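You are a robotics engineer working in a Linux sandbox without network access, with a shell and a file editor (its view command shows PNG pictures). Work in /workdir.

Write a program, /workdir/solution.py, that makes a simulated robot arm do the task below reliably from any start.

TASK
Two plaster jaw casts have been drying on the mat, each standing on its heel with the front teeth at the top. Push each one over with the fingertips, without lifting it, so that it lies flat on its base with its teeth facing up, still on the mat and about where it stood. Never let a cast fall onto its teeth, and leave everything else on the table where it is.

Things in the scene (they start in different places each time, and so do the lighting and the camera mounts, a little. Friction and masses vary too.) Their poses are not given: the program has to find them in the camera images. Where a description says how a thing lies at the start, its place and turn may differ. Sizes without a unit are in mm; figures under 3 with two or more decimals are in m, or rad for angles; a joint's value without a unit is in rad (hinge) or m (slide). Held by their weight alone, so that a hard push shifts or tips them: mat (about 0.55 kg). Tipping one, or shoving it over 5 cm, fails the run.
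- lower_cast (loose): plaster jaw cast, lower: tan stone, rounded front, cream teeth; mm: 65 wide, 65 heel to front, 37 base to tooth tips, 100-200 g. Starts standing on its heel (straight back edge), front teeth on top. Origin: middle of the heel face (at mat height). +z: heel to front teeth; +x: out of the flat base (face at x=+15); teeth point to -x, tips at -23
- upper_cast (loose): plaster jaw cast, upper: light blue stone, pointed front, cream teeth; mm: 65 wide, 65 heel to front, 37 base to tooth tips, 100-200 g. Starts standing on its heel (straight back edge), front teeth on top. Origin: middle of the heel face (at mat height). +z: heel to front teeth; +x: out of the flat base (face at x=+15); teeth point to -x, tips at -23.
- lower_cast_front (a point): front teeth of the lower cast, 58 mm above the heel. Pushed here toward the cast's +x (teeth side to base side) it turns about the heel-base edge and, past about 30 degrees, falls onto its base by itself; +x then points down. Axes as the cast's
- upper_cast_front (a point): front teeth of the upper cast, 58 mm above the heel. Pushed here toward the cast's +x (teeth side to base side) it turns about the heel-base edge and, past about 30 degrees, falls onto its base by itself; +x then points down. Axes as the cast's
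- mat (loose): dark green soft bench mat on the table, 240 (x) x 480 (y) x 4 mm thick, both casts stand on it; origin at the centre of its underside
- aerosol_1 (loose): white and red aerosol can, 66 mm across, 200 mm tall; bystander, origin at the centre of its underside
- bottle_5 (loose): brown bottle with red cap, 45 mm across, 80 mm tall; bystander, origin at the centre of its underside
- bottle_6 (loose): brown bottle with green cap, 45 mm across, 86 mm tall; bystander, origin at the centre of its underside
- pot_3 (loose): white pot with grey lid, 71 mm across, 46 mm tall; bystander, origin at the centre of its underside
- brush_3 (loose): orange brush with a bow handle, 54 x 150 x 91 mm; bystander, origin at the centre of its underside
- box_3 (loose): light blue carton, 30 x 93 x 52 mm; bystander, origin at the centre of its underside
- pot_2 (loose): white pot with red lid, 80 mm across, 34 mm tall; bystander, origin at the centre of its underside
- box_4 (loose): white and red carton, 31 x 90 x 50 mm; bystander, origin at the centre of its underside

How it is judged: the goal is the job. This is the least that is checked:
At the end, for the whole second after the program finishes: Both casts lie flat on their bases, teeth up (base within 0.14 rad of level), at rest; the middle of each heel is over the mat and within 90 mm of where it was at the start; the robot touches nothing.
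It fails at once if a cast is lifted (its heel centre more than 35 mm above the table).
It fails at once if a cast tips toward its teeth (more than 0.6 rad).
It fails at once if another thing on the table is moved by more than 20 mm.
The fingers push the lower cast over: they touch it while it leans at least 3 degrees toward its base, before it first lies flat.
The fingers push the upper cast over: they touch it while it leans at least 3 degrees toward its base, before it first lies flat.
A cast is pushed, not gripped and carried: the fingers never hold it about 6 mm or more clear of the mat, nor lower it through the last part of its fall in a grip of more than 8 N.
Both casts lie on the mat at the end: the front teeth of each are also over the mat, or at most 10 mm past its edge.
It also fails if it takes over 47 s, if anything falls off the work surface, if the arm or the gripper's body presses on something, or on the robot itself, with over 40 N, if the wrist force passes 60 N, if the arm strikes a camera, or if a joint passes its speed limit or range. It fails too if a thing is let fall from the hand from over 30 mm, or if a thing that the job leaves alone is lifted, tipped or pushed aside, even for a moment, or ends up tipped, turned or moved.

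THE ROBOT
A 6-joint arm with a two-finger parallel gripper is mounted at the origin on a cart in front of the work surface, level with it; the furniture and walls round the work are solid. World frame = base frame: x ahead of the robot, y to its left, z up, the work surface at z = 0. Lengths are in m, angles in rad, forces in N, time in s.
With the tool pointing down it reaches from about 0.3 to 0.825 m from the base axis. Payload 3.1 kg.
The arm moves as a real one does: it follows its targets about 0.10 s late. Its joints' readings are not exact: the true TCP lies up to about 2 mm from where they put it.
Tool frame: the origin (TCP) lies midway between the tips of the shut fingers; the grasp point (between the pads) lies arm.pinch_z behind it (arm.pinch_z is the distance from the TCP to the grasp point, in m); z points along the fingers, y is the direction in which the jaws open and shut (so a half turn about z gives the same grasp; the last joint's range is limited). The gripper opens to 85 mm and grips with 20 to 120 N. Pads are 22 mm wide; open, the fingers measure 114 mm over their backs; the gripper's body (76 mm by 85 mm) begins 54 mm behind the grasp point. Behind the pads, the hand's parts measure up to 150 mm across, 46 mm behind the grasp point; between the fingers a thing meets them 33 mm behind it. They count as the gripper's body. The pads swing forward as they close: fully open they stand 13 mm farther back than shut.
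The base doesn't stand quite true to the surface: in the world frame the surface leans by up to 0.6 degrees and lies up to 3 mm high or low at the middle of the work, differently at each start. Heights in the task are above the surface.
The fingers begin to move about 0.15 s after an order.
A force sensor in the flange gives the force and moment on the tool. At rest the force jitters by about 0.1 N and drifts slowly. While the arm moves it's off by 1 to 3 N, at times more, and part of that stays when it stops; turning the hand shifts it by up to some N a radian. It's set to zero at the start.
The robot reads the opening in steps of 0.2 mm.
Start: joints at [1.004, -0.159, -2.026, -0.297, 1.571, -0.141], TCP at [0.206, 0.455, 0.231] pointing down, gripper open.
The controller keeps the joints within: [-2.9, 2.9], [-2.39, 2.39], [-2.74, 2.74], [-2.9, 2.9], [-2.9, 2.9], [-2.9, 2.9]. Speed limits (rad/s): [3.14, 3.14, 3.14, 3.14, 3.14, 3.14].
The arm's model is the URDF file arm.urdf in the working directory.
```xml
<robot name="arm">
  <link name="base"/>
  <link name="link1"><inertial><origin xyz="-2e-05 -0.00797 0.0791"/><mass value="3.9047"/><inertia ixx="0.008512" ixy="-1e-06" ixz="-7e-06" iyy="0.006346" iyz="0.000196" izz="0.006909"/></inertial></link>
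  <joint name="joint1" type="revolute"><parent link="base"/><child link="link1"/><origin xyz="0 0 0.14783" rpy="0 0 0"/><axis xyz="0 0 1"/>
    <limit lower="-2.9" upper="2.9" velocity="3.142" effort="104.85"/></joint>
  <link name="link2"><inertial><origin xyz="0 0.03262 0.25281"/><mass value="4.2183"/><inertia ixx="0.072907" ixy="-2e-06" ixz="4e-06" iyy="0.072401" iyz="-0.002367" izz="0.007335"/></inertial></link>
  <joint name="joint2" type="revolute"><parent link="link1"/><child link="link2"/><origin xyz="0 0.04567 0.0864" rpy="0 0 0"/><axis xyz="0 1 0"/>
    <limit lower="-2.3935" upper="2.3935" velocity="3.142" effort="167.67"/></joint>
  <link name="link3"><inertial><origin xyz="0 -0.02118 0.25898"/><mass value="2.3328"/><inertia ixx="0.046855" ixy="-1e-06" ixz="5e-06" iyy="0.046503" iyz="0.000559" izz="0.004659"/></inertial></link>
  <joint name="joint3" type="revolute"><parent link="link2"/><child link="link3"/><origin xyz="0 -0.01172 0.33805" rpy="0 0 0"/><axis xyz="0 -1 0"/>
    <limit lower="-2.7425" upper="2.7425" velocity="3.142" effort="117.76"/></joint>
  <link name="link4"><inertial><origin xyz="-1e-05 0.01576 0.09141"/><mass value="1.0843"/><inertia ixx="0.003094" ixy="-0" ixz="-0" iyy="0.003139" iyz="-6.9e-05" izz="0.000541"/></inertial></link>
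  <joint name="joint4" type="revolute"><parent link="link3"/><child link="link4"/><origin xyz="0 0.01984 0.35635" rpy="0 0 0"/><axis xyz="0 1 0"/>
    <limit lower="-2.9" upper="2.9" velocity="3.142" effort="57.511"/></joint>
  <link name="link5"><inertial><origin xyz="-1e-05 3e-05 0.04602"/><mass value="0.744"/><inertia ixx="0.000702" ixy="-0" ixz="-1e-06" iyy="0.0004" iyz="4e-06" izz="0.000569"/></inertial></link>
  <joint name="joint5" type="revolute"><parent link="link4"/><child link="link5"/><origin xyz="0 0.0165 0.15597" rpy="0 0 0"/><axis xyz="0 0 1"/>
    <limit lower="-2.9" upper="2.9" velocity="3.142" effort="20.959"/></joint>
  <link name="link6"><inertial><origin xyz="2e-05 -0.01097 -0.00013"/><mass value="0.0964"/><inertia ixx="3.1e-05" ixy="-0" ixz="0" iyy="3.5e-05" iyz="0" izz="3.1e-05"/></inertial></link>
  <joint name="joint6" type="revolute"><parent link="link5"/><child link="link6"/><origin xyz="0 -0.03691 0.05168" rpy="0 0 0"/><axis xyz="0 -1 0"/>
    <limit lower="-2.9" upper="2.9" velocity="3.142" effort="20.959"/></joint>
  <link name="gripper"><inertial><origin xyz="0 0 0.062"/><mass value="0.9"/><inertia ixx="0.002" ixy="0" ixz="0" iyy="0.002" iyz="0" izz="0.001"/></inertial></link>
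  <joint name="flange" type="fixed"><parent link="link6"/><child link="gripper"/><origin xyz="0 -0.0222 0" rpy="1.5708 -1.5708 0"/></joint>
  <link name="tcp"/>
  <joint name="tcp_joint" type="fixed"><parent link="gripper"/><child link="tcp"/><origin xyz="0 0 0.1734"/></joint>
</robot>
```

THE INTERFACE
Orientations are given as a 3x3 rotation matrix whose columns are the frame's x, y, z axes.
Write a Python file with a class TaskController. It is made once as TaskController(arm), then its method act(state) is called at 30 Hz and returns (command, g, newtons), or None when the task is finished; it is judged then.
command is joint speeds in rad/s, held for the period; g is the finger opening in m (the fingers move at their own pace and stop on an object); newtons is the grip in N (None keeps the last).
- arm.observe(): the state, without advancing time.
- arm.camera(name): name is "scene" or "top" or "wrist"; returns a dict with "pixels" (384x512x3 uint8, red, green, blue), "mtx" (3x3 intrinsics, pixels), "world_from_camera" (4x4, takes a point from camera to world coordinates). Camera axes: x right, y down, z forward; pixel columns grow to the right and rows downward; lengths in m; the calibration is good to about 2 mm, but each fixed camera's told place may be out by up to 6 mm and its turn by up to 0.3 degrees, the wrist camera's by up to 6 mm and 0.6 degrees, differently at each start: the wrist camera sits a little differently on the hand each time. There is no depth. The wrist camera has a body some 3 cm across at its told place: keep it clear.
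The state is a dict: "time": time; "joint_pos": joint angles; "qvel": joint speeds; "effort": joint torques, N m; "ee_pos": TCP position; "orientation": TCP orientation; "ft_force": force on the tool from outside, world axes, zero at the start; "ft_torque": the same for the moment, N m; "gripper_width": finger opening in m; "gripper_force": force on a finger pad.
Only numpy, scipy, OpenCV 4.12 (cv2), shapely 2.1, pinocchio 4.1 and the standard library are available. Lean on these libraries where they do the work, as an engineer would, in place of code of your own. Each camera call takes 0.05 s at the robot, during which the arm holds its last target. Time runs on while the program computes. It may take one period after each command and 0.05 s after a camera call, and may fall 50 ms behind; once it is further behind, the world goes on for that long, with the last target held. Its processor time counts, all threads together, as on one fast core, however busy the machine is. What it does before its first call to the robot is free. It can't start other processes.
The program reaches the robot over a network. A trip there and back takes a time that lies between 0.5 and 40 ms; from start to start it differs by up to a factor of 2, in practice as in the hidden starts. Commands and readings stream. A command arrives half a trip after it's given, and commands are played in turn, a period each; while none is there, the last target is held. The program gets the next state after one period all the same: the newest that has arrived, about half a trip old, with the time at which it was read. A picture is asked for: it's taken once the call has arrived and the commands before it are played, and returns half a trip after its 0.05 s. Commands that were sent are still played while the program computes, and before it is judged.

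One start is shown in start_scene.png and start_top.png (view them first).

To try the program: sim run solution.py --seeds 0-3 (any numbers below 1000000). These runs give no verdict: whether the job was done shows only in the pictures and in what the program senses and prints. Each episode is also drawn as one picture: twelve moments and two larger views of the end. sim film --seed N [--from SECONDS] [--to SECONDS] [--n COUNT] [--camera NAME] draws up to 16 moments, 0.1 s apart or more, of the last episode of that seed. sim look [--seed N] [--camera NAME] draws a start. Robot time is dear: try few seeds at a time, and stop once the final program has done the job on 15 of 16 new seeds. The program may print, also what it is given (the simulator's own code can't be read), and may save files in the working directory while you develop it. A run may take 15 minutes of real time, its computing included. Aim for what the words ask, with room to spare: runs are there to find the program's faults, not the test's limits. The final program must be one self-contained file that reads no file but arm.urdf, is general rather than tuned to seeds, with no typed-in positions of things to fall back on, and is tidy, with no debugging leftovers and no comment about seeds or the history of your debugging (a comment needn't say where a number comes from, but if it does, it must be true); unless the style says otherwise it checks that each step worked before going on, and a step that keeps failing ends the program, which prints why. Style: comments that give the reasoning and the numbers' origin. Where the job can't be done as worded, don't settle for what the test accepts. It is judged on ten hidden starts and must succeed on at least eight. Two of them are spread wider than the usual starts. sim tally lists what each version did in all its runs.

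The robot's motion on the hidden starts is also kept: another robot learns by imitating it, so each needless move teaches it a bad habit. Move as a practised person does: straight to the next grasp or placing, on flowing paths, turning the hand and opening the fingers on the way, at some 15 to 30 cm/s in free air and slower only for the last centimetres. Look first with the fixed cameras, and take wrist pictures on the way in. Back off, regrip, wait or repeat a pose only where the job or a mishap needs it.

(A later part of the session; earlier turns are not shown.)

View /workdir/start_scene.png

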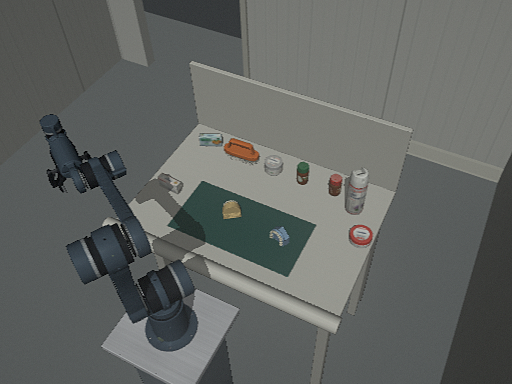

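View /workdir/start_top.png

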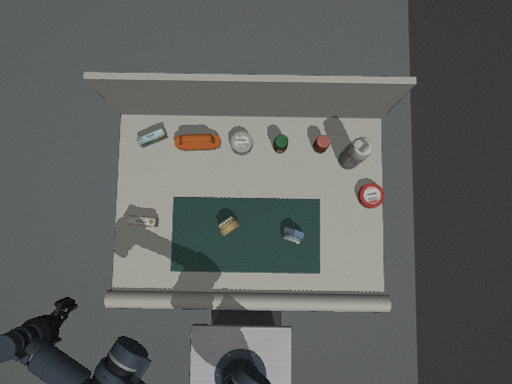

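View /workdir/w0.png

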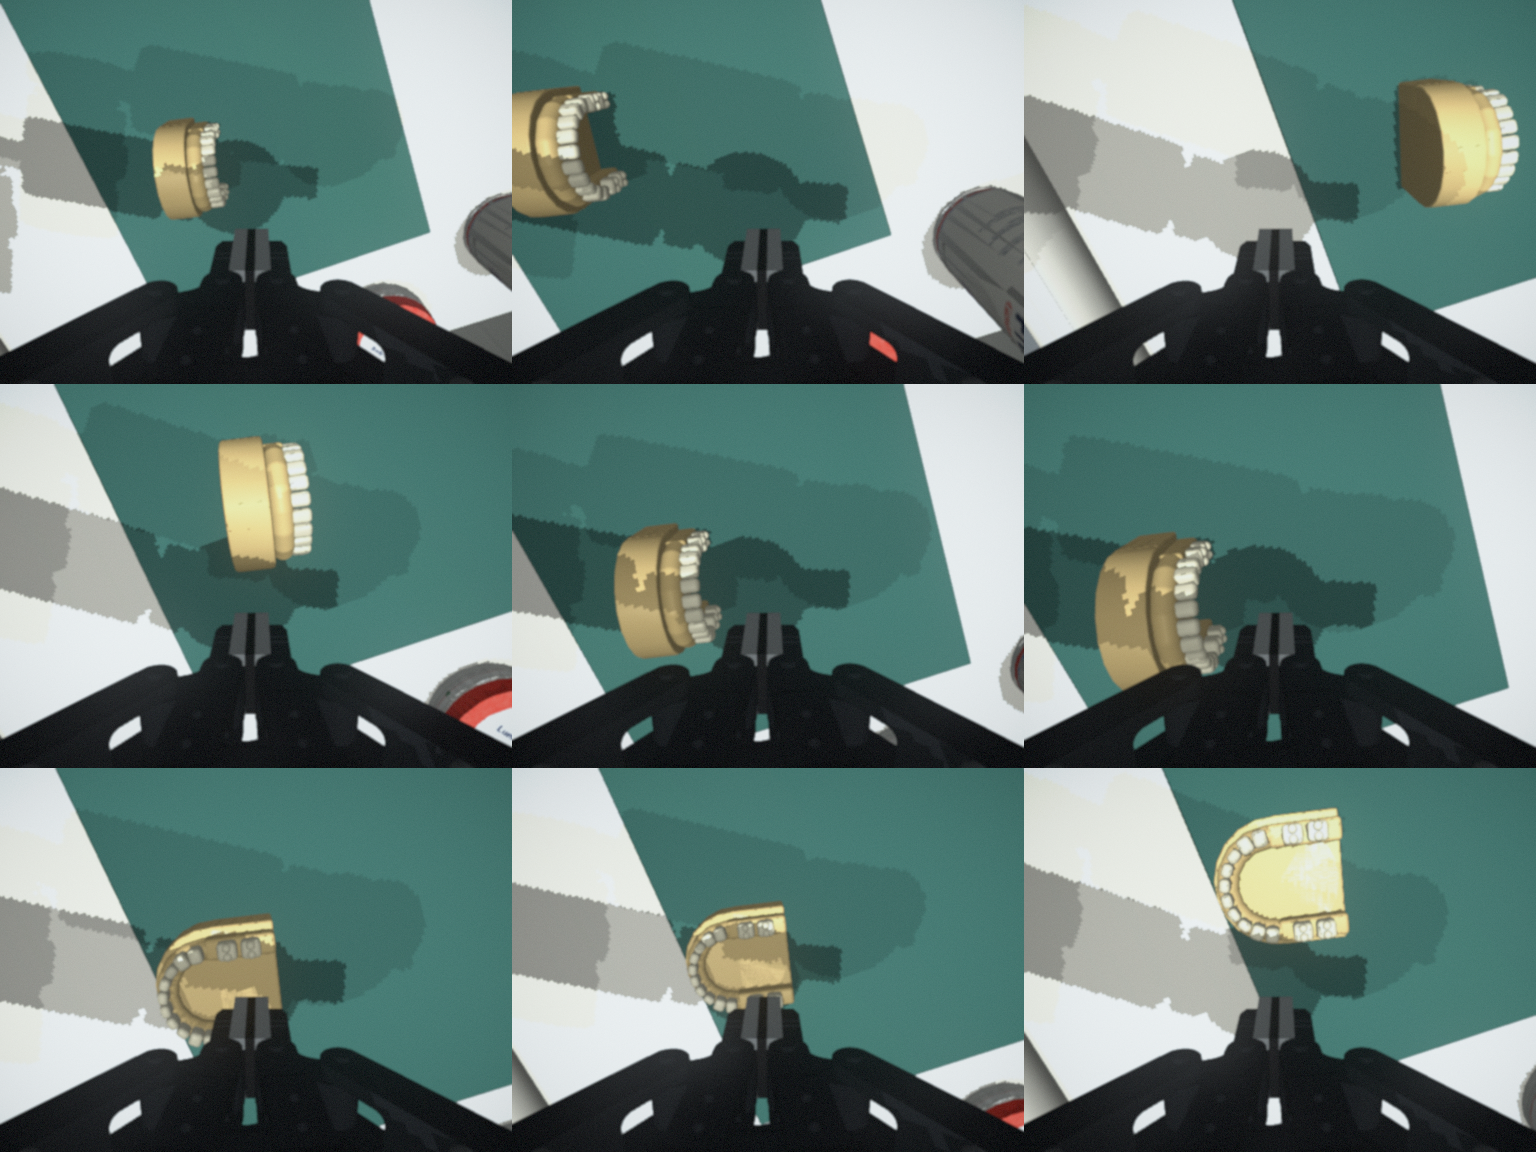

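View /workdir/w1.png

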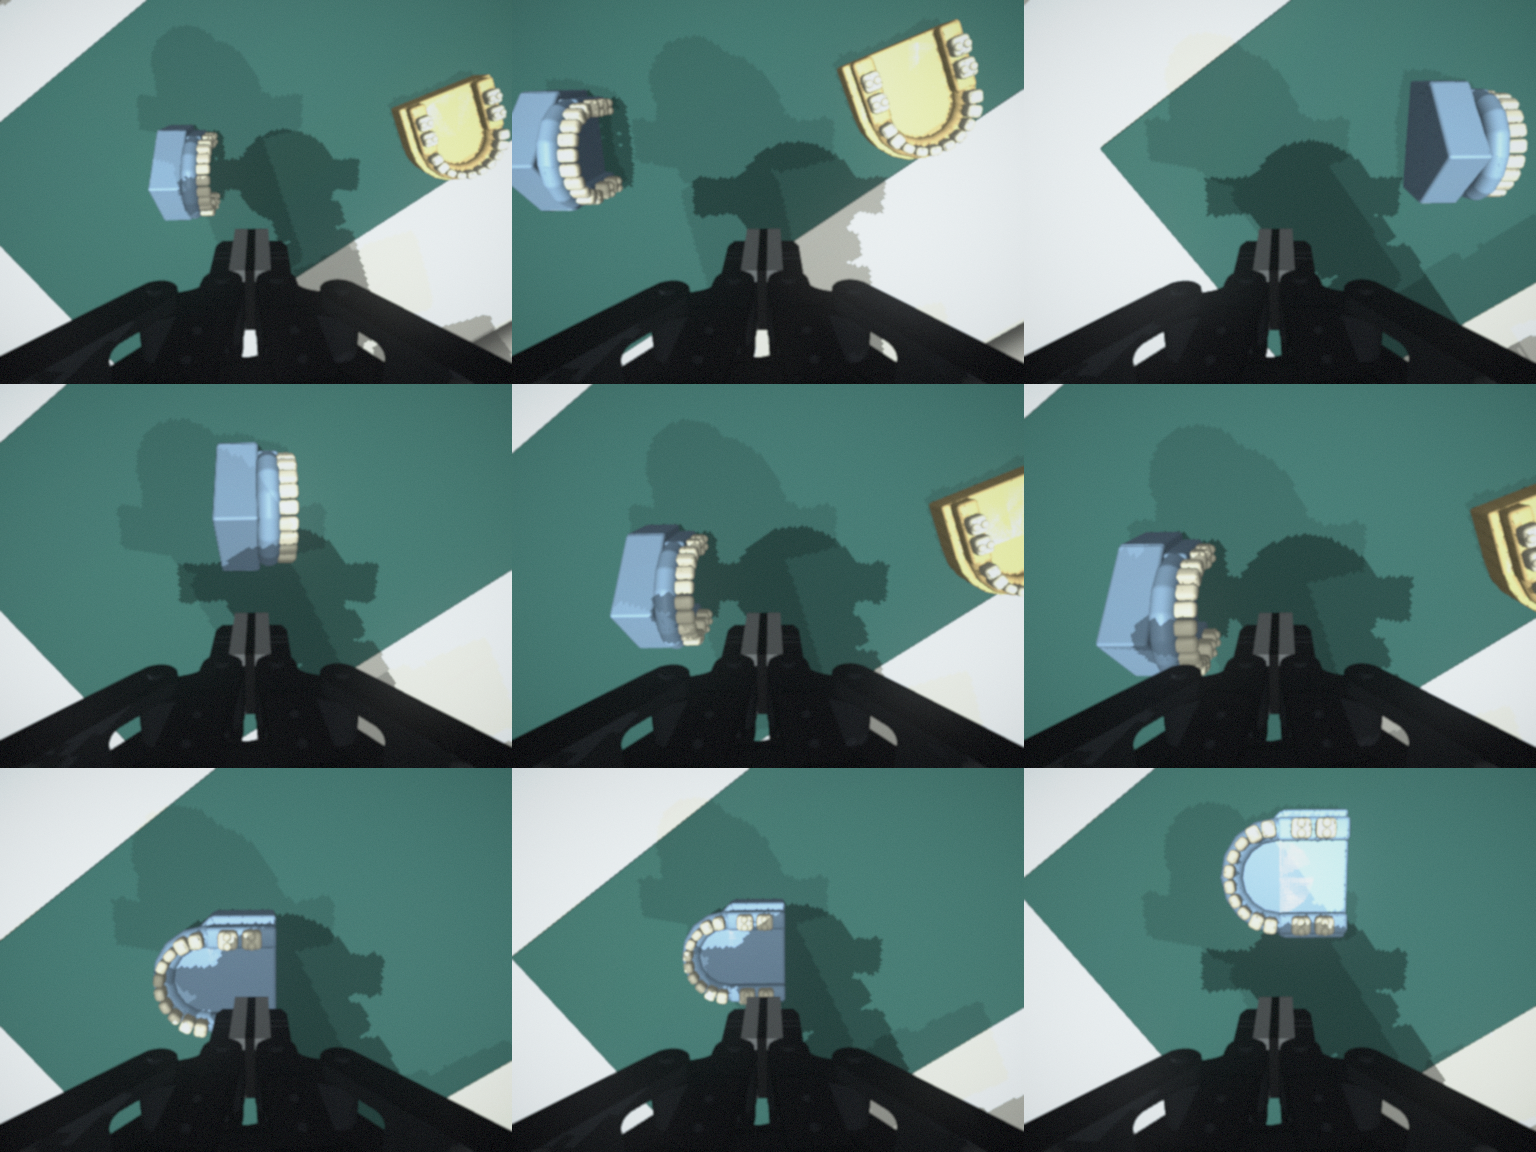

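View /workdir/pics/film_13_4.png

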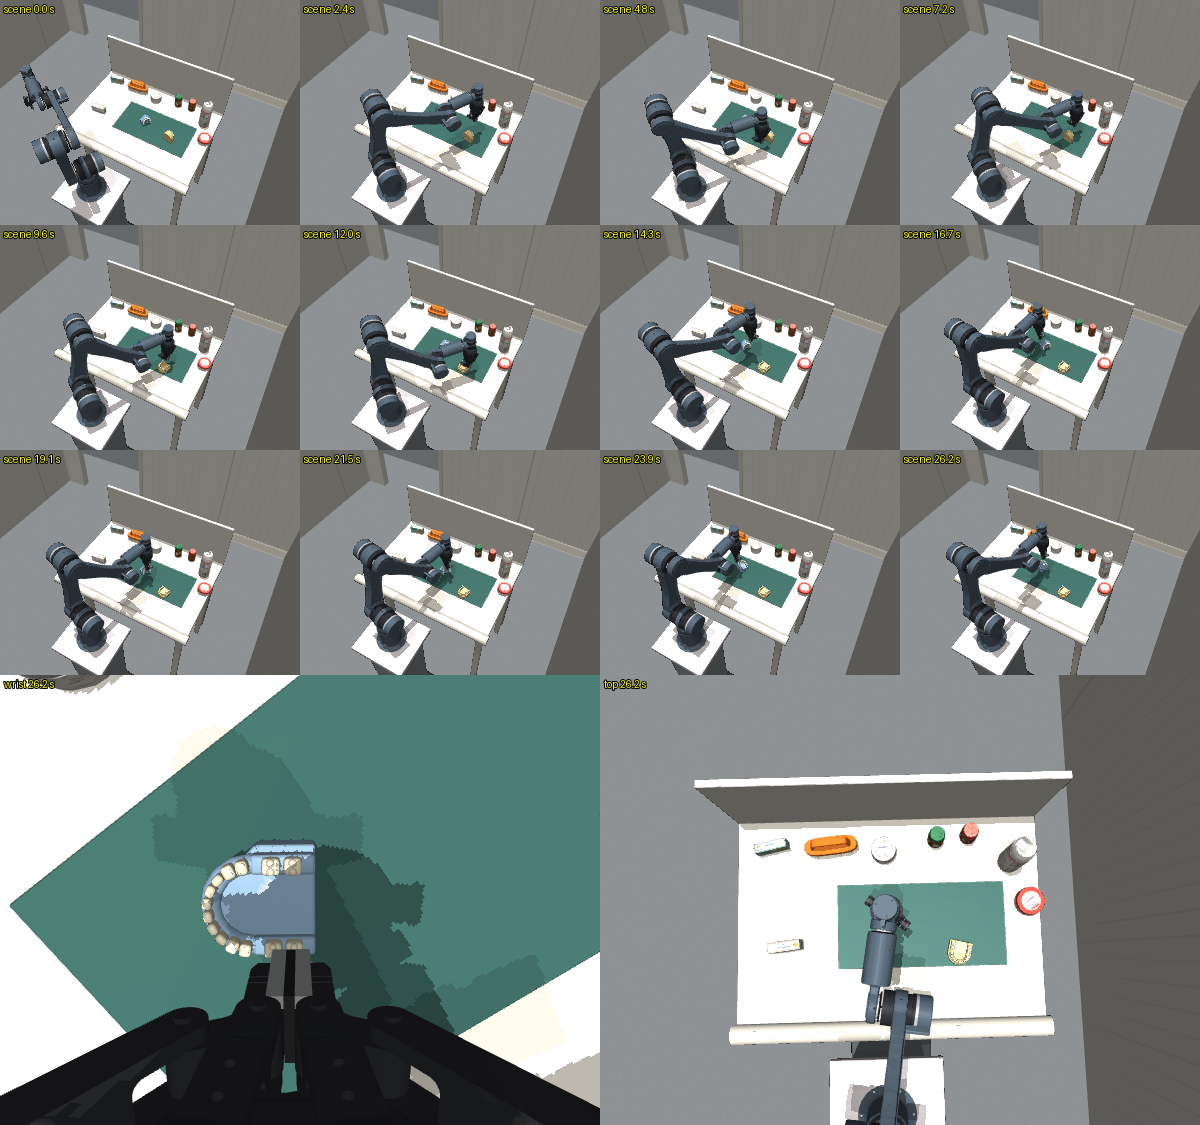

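```bash
cd /workdir; cat > v4.py <<'E'
import cv2,numpy as np,pickle,pinocchio as pin
np.set_printoptions(precision=1,suppress=True,linewidth=180)
P,L=pickle.load(open('data/tour.pkl','rb'))
m=pin.buildModelFromUrdf('arm.urdf');d=m.createData();f=m.getFrameId('tcp')
def fk(q): pin.framesForwardKinematics(m,d,q);return d.oMf[f].translation.copy()
for t,c,s in P:
    i=[k for k,(st,q) in enumerate(L) if st['time']==s['time']][0]
    T=np.eye(4);T[:3,:3]=s['orientation'];T[:3,3]=s['ee_pos']
    print(t,1e3*(s['joint_pos']-L[i-1][1]),1e3*(s['ee_pos']-fk(L[i-1][1])),1e3*(fk(s['joint_pos'])-s['ee_pos']),1e3*(np.linalg.inv(T)@c['world_from_camera'])[:3,3])
for st,q in L[:14]: print(st['time'],1e3*st['ee_pos'],1e3*fk(q))
for i in range(12):
    s=pickle.load(open(f'data/start{i}.pkl','rb'))['state'];print(1e3*s['ee_pos'],1e3*s['joint_pos'])
g={t:c['pixels'][:,:,::-1] for t,c,s in P}
z=lambda a:cv2.resize(a,None,fx=3,fy=3,interpolation=cv2.INTER_CUBIC)
cv2.imwrite('z.png',np.vstack([np.hstack([z(g[k+'d'][30:200,180:350]),z(g[k+'i'][20:190,170:340]),z(g[k+'c'][60:230,342:512])]) for k in '01']))
E
python3 v4.py
```

View /workdir/z.png

```text
top [1165.6 -315.7   66.3  396.1    3.1 -593.9] [-337.7  468.8  116.1] [-0.  0.  0.] [ -357.2   421.5 -1142.2]
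scene [1165.6 -315.7   66.3  396.1    3.1 -593.9] [-337.7  468.8  116.1] [-0.  0.  0.] [-1262.9  -180.3 -1282.6]
0a [-5.6 -3.3  2.8 -6.1 -7.   0.4] [ 0.2 -5.8  4.6] [-0.  0. -0.] [  71.8    4.  -143.4]
0b [-0.6 -0.1  6.8 -7.5 -3.2  0. ] [ 3.5 -3.6  5. ] [-0.  0. -0.] [  71.8    4.  -143.4]
0c [ -1.5   2.5  11.1 -10.5  -2.9   0.1] [ 5.  -5.7  6.3] [-0.  0. -0.] [  71.8    4.  -143.4]
0d [-2.7 -1.2  5.  -8.1 -2.9 -1.1] [ 2.4 -4.5  4.6] [-0.  0. -0.] [  71.9    4.  -143.4]
0e [ 0.6 -0.1  6.6 -7.3 -3.2  0. ] [ 3.9 -2.8  4.7] [-0.  0. -0.] [  71.8    4.  -143.4]
0f [-1.6 -0.2  7.  -7.4 -3.2  0.1] [ 3.7 -4.2  4.8] [-0.  0. -0.] [  71.8    3.9 -143.4]
0g [-1.5 -0.1  6.7 -7.5 -2.3  0. ] [ 3.6 -3.9  4.6] [-0.  0. -0.] [  71.8    4.  -143.4]
0h [-1.6 -0.4  4.1 -8.3 -3.   0. ] [ 2.5 -3.4  3.9] [-0.  0. -0.] [  71.8    3.9 -143.4]
0i [-5.6 -1.   7.7 -6.8 -4.7 -0. ] [ 2.1 -6.7  5.4] [-0.  0. -0.] [  71.8    4.  -143.4]
1a [-4.4  0.1  6.1 -7.5 -2.7 -0.2] [ 3.6 -4.1  4.7] [0. 0. 0.] [  71.8    4.  -143.4]
1b [-4.  -4.   7.8 -6.8 -1.8  0.5] [ 4.8 -4.5  6.8] [0. 0. 0.] [  71.9    4.  -143.4]
1c [ -0.   -0.2   3.3 -10.2  -2.9  -1.2] [ 3.9 -0.8  3.8] [0. 0. 0.] [  71.8    3.9 -143.4]
1d [-8.1  0.2  7.4 -6.8 -4.1  0.3] [ 4.8 -5.8  4.7] [0. 0. 0.] [  71.8    4.  -143.4]
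1e [-5.3 -0.2  6.4 -8.5 -5.2 -0.1] [ 4.  -5.3  4.8] [ 0.  0. -0.] [  71.8    3.9 -143.4]
1f [-1.5 -0.1  7.  -7.4 -2.8 -0.1] [ 4.7 -3.   4.6] [0. 0. 0.] [  71.8    3.9 -143.4]
1g [-1.6 -0.   6.6 -7.3 -3.3 -0.2] [ 4.7 -2.4  4.5] [0. 0. 0.] [  71.8    4.  -143.4]
1h [-1.6  0.9  6.6 -7.2 -3.2 -0. ] [ 4.4 -2.4  4.3] [0. 0. 0.] [  71.8    3.9 -143.4]
1i [ 1.8 -2.6  7.8 -6.7  3.5  0. ] [5.7 1.3 6.3] [0. 0. 0.] [  71.9    4.1 -143.3]
Traceback (most recent call last):
  File "/workdir/v4.py", line 7, in <module>
    i=[k for k,(st,q) in enumerate(L) if st['time']==s['time']][0]
      ~~~~~~~~~~~~~~~~~~~~~~~~~~~~~~~~~~~~~~~~~~~~~~~~~~~~~~~~~^^^
IndexError: list index out of range
```

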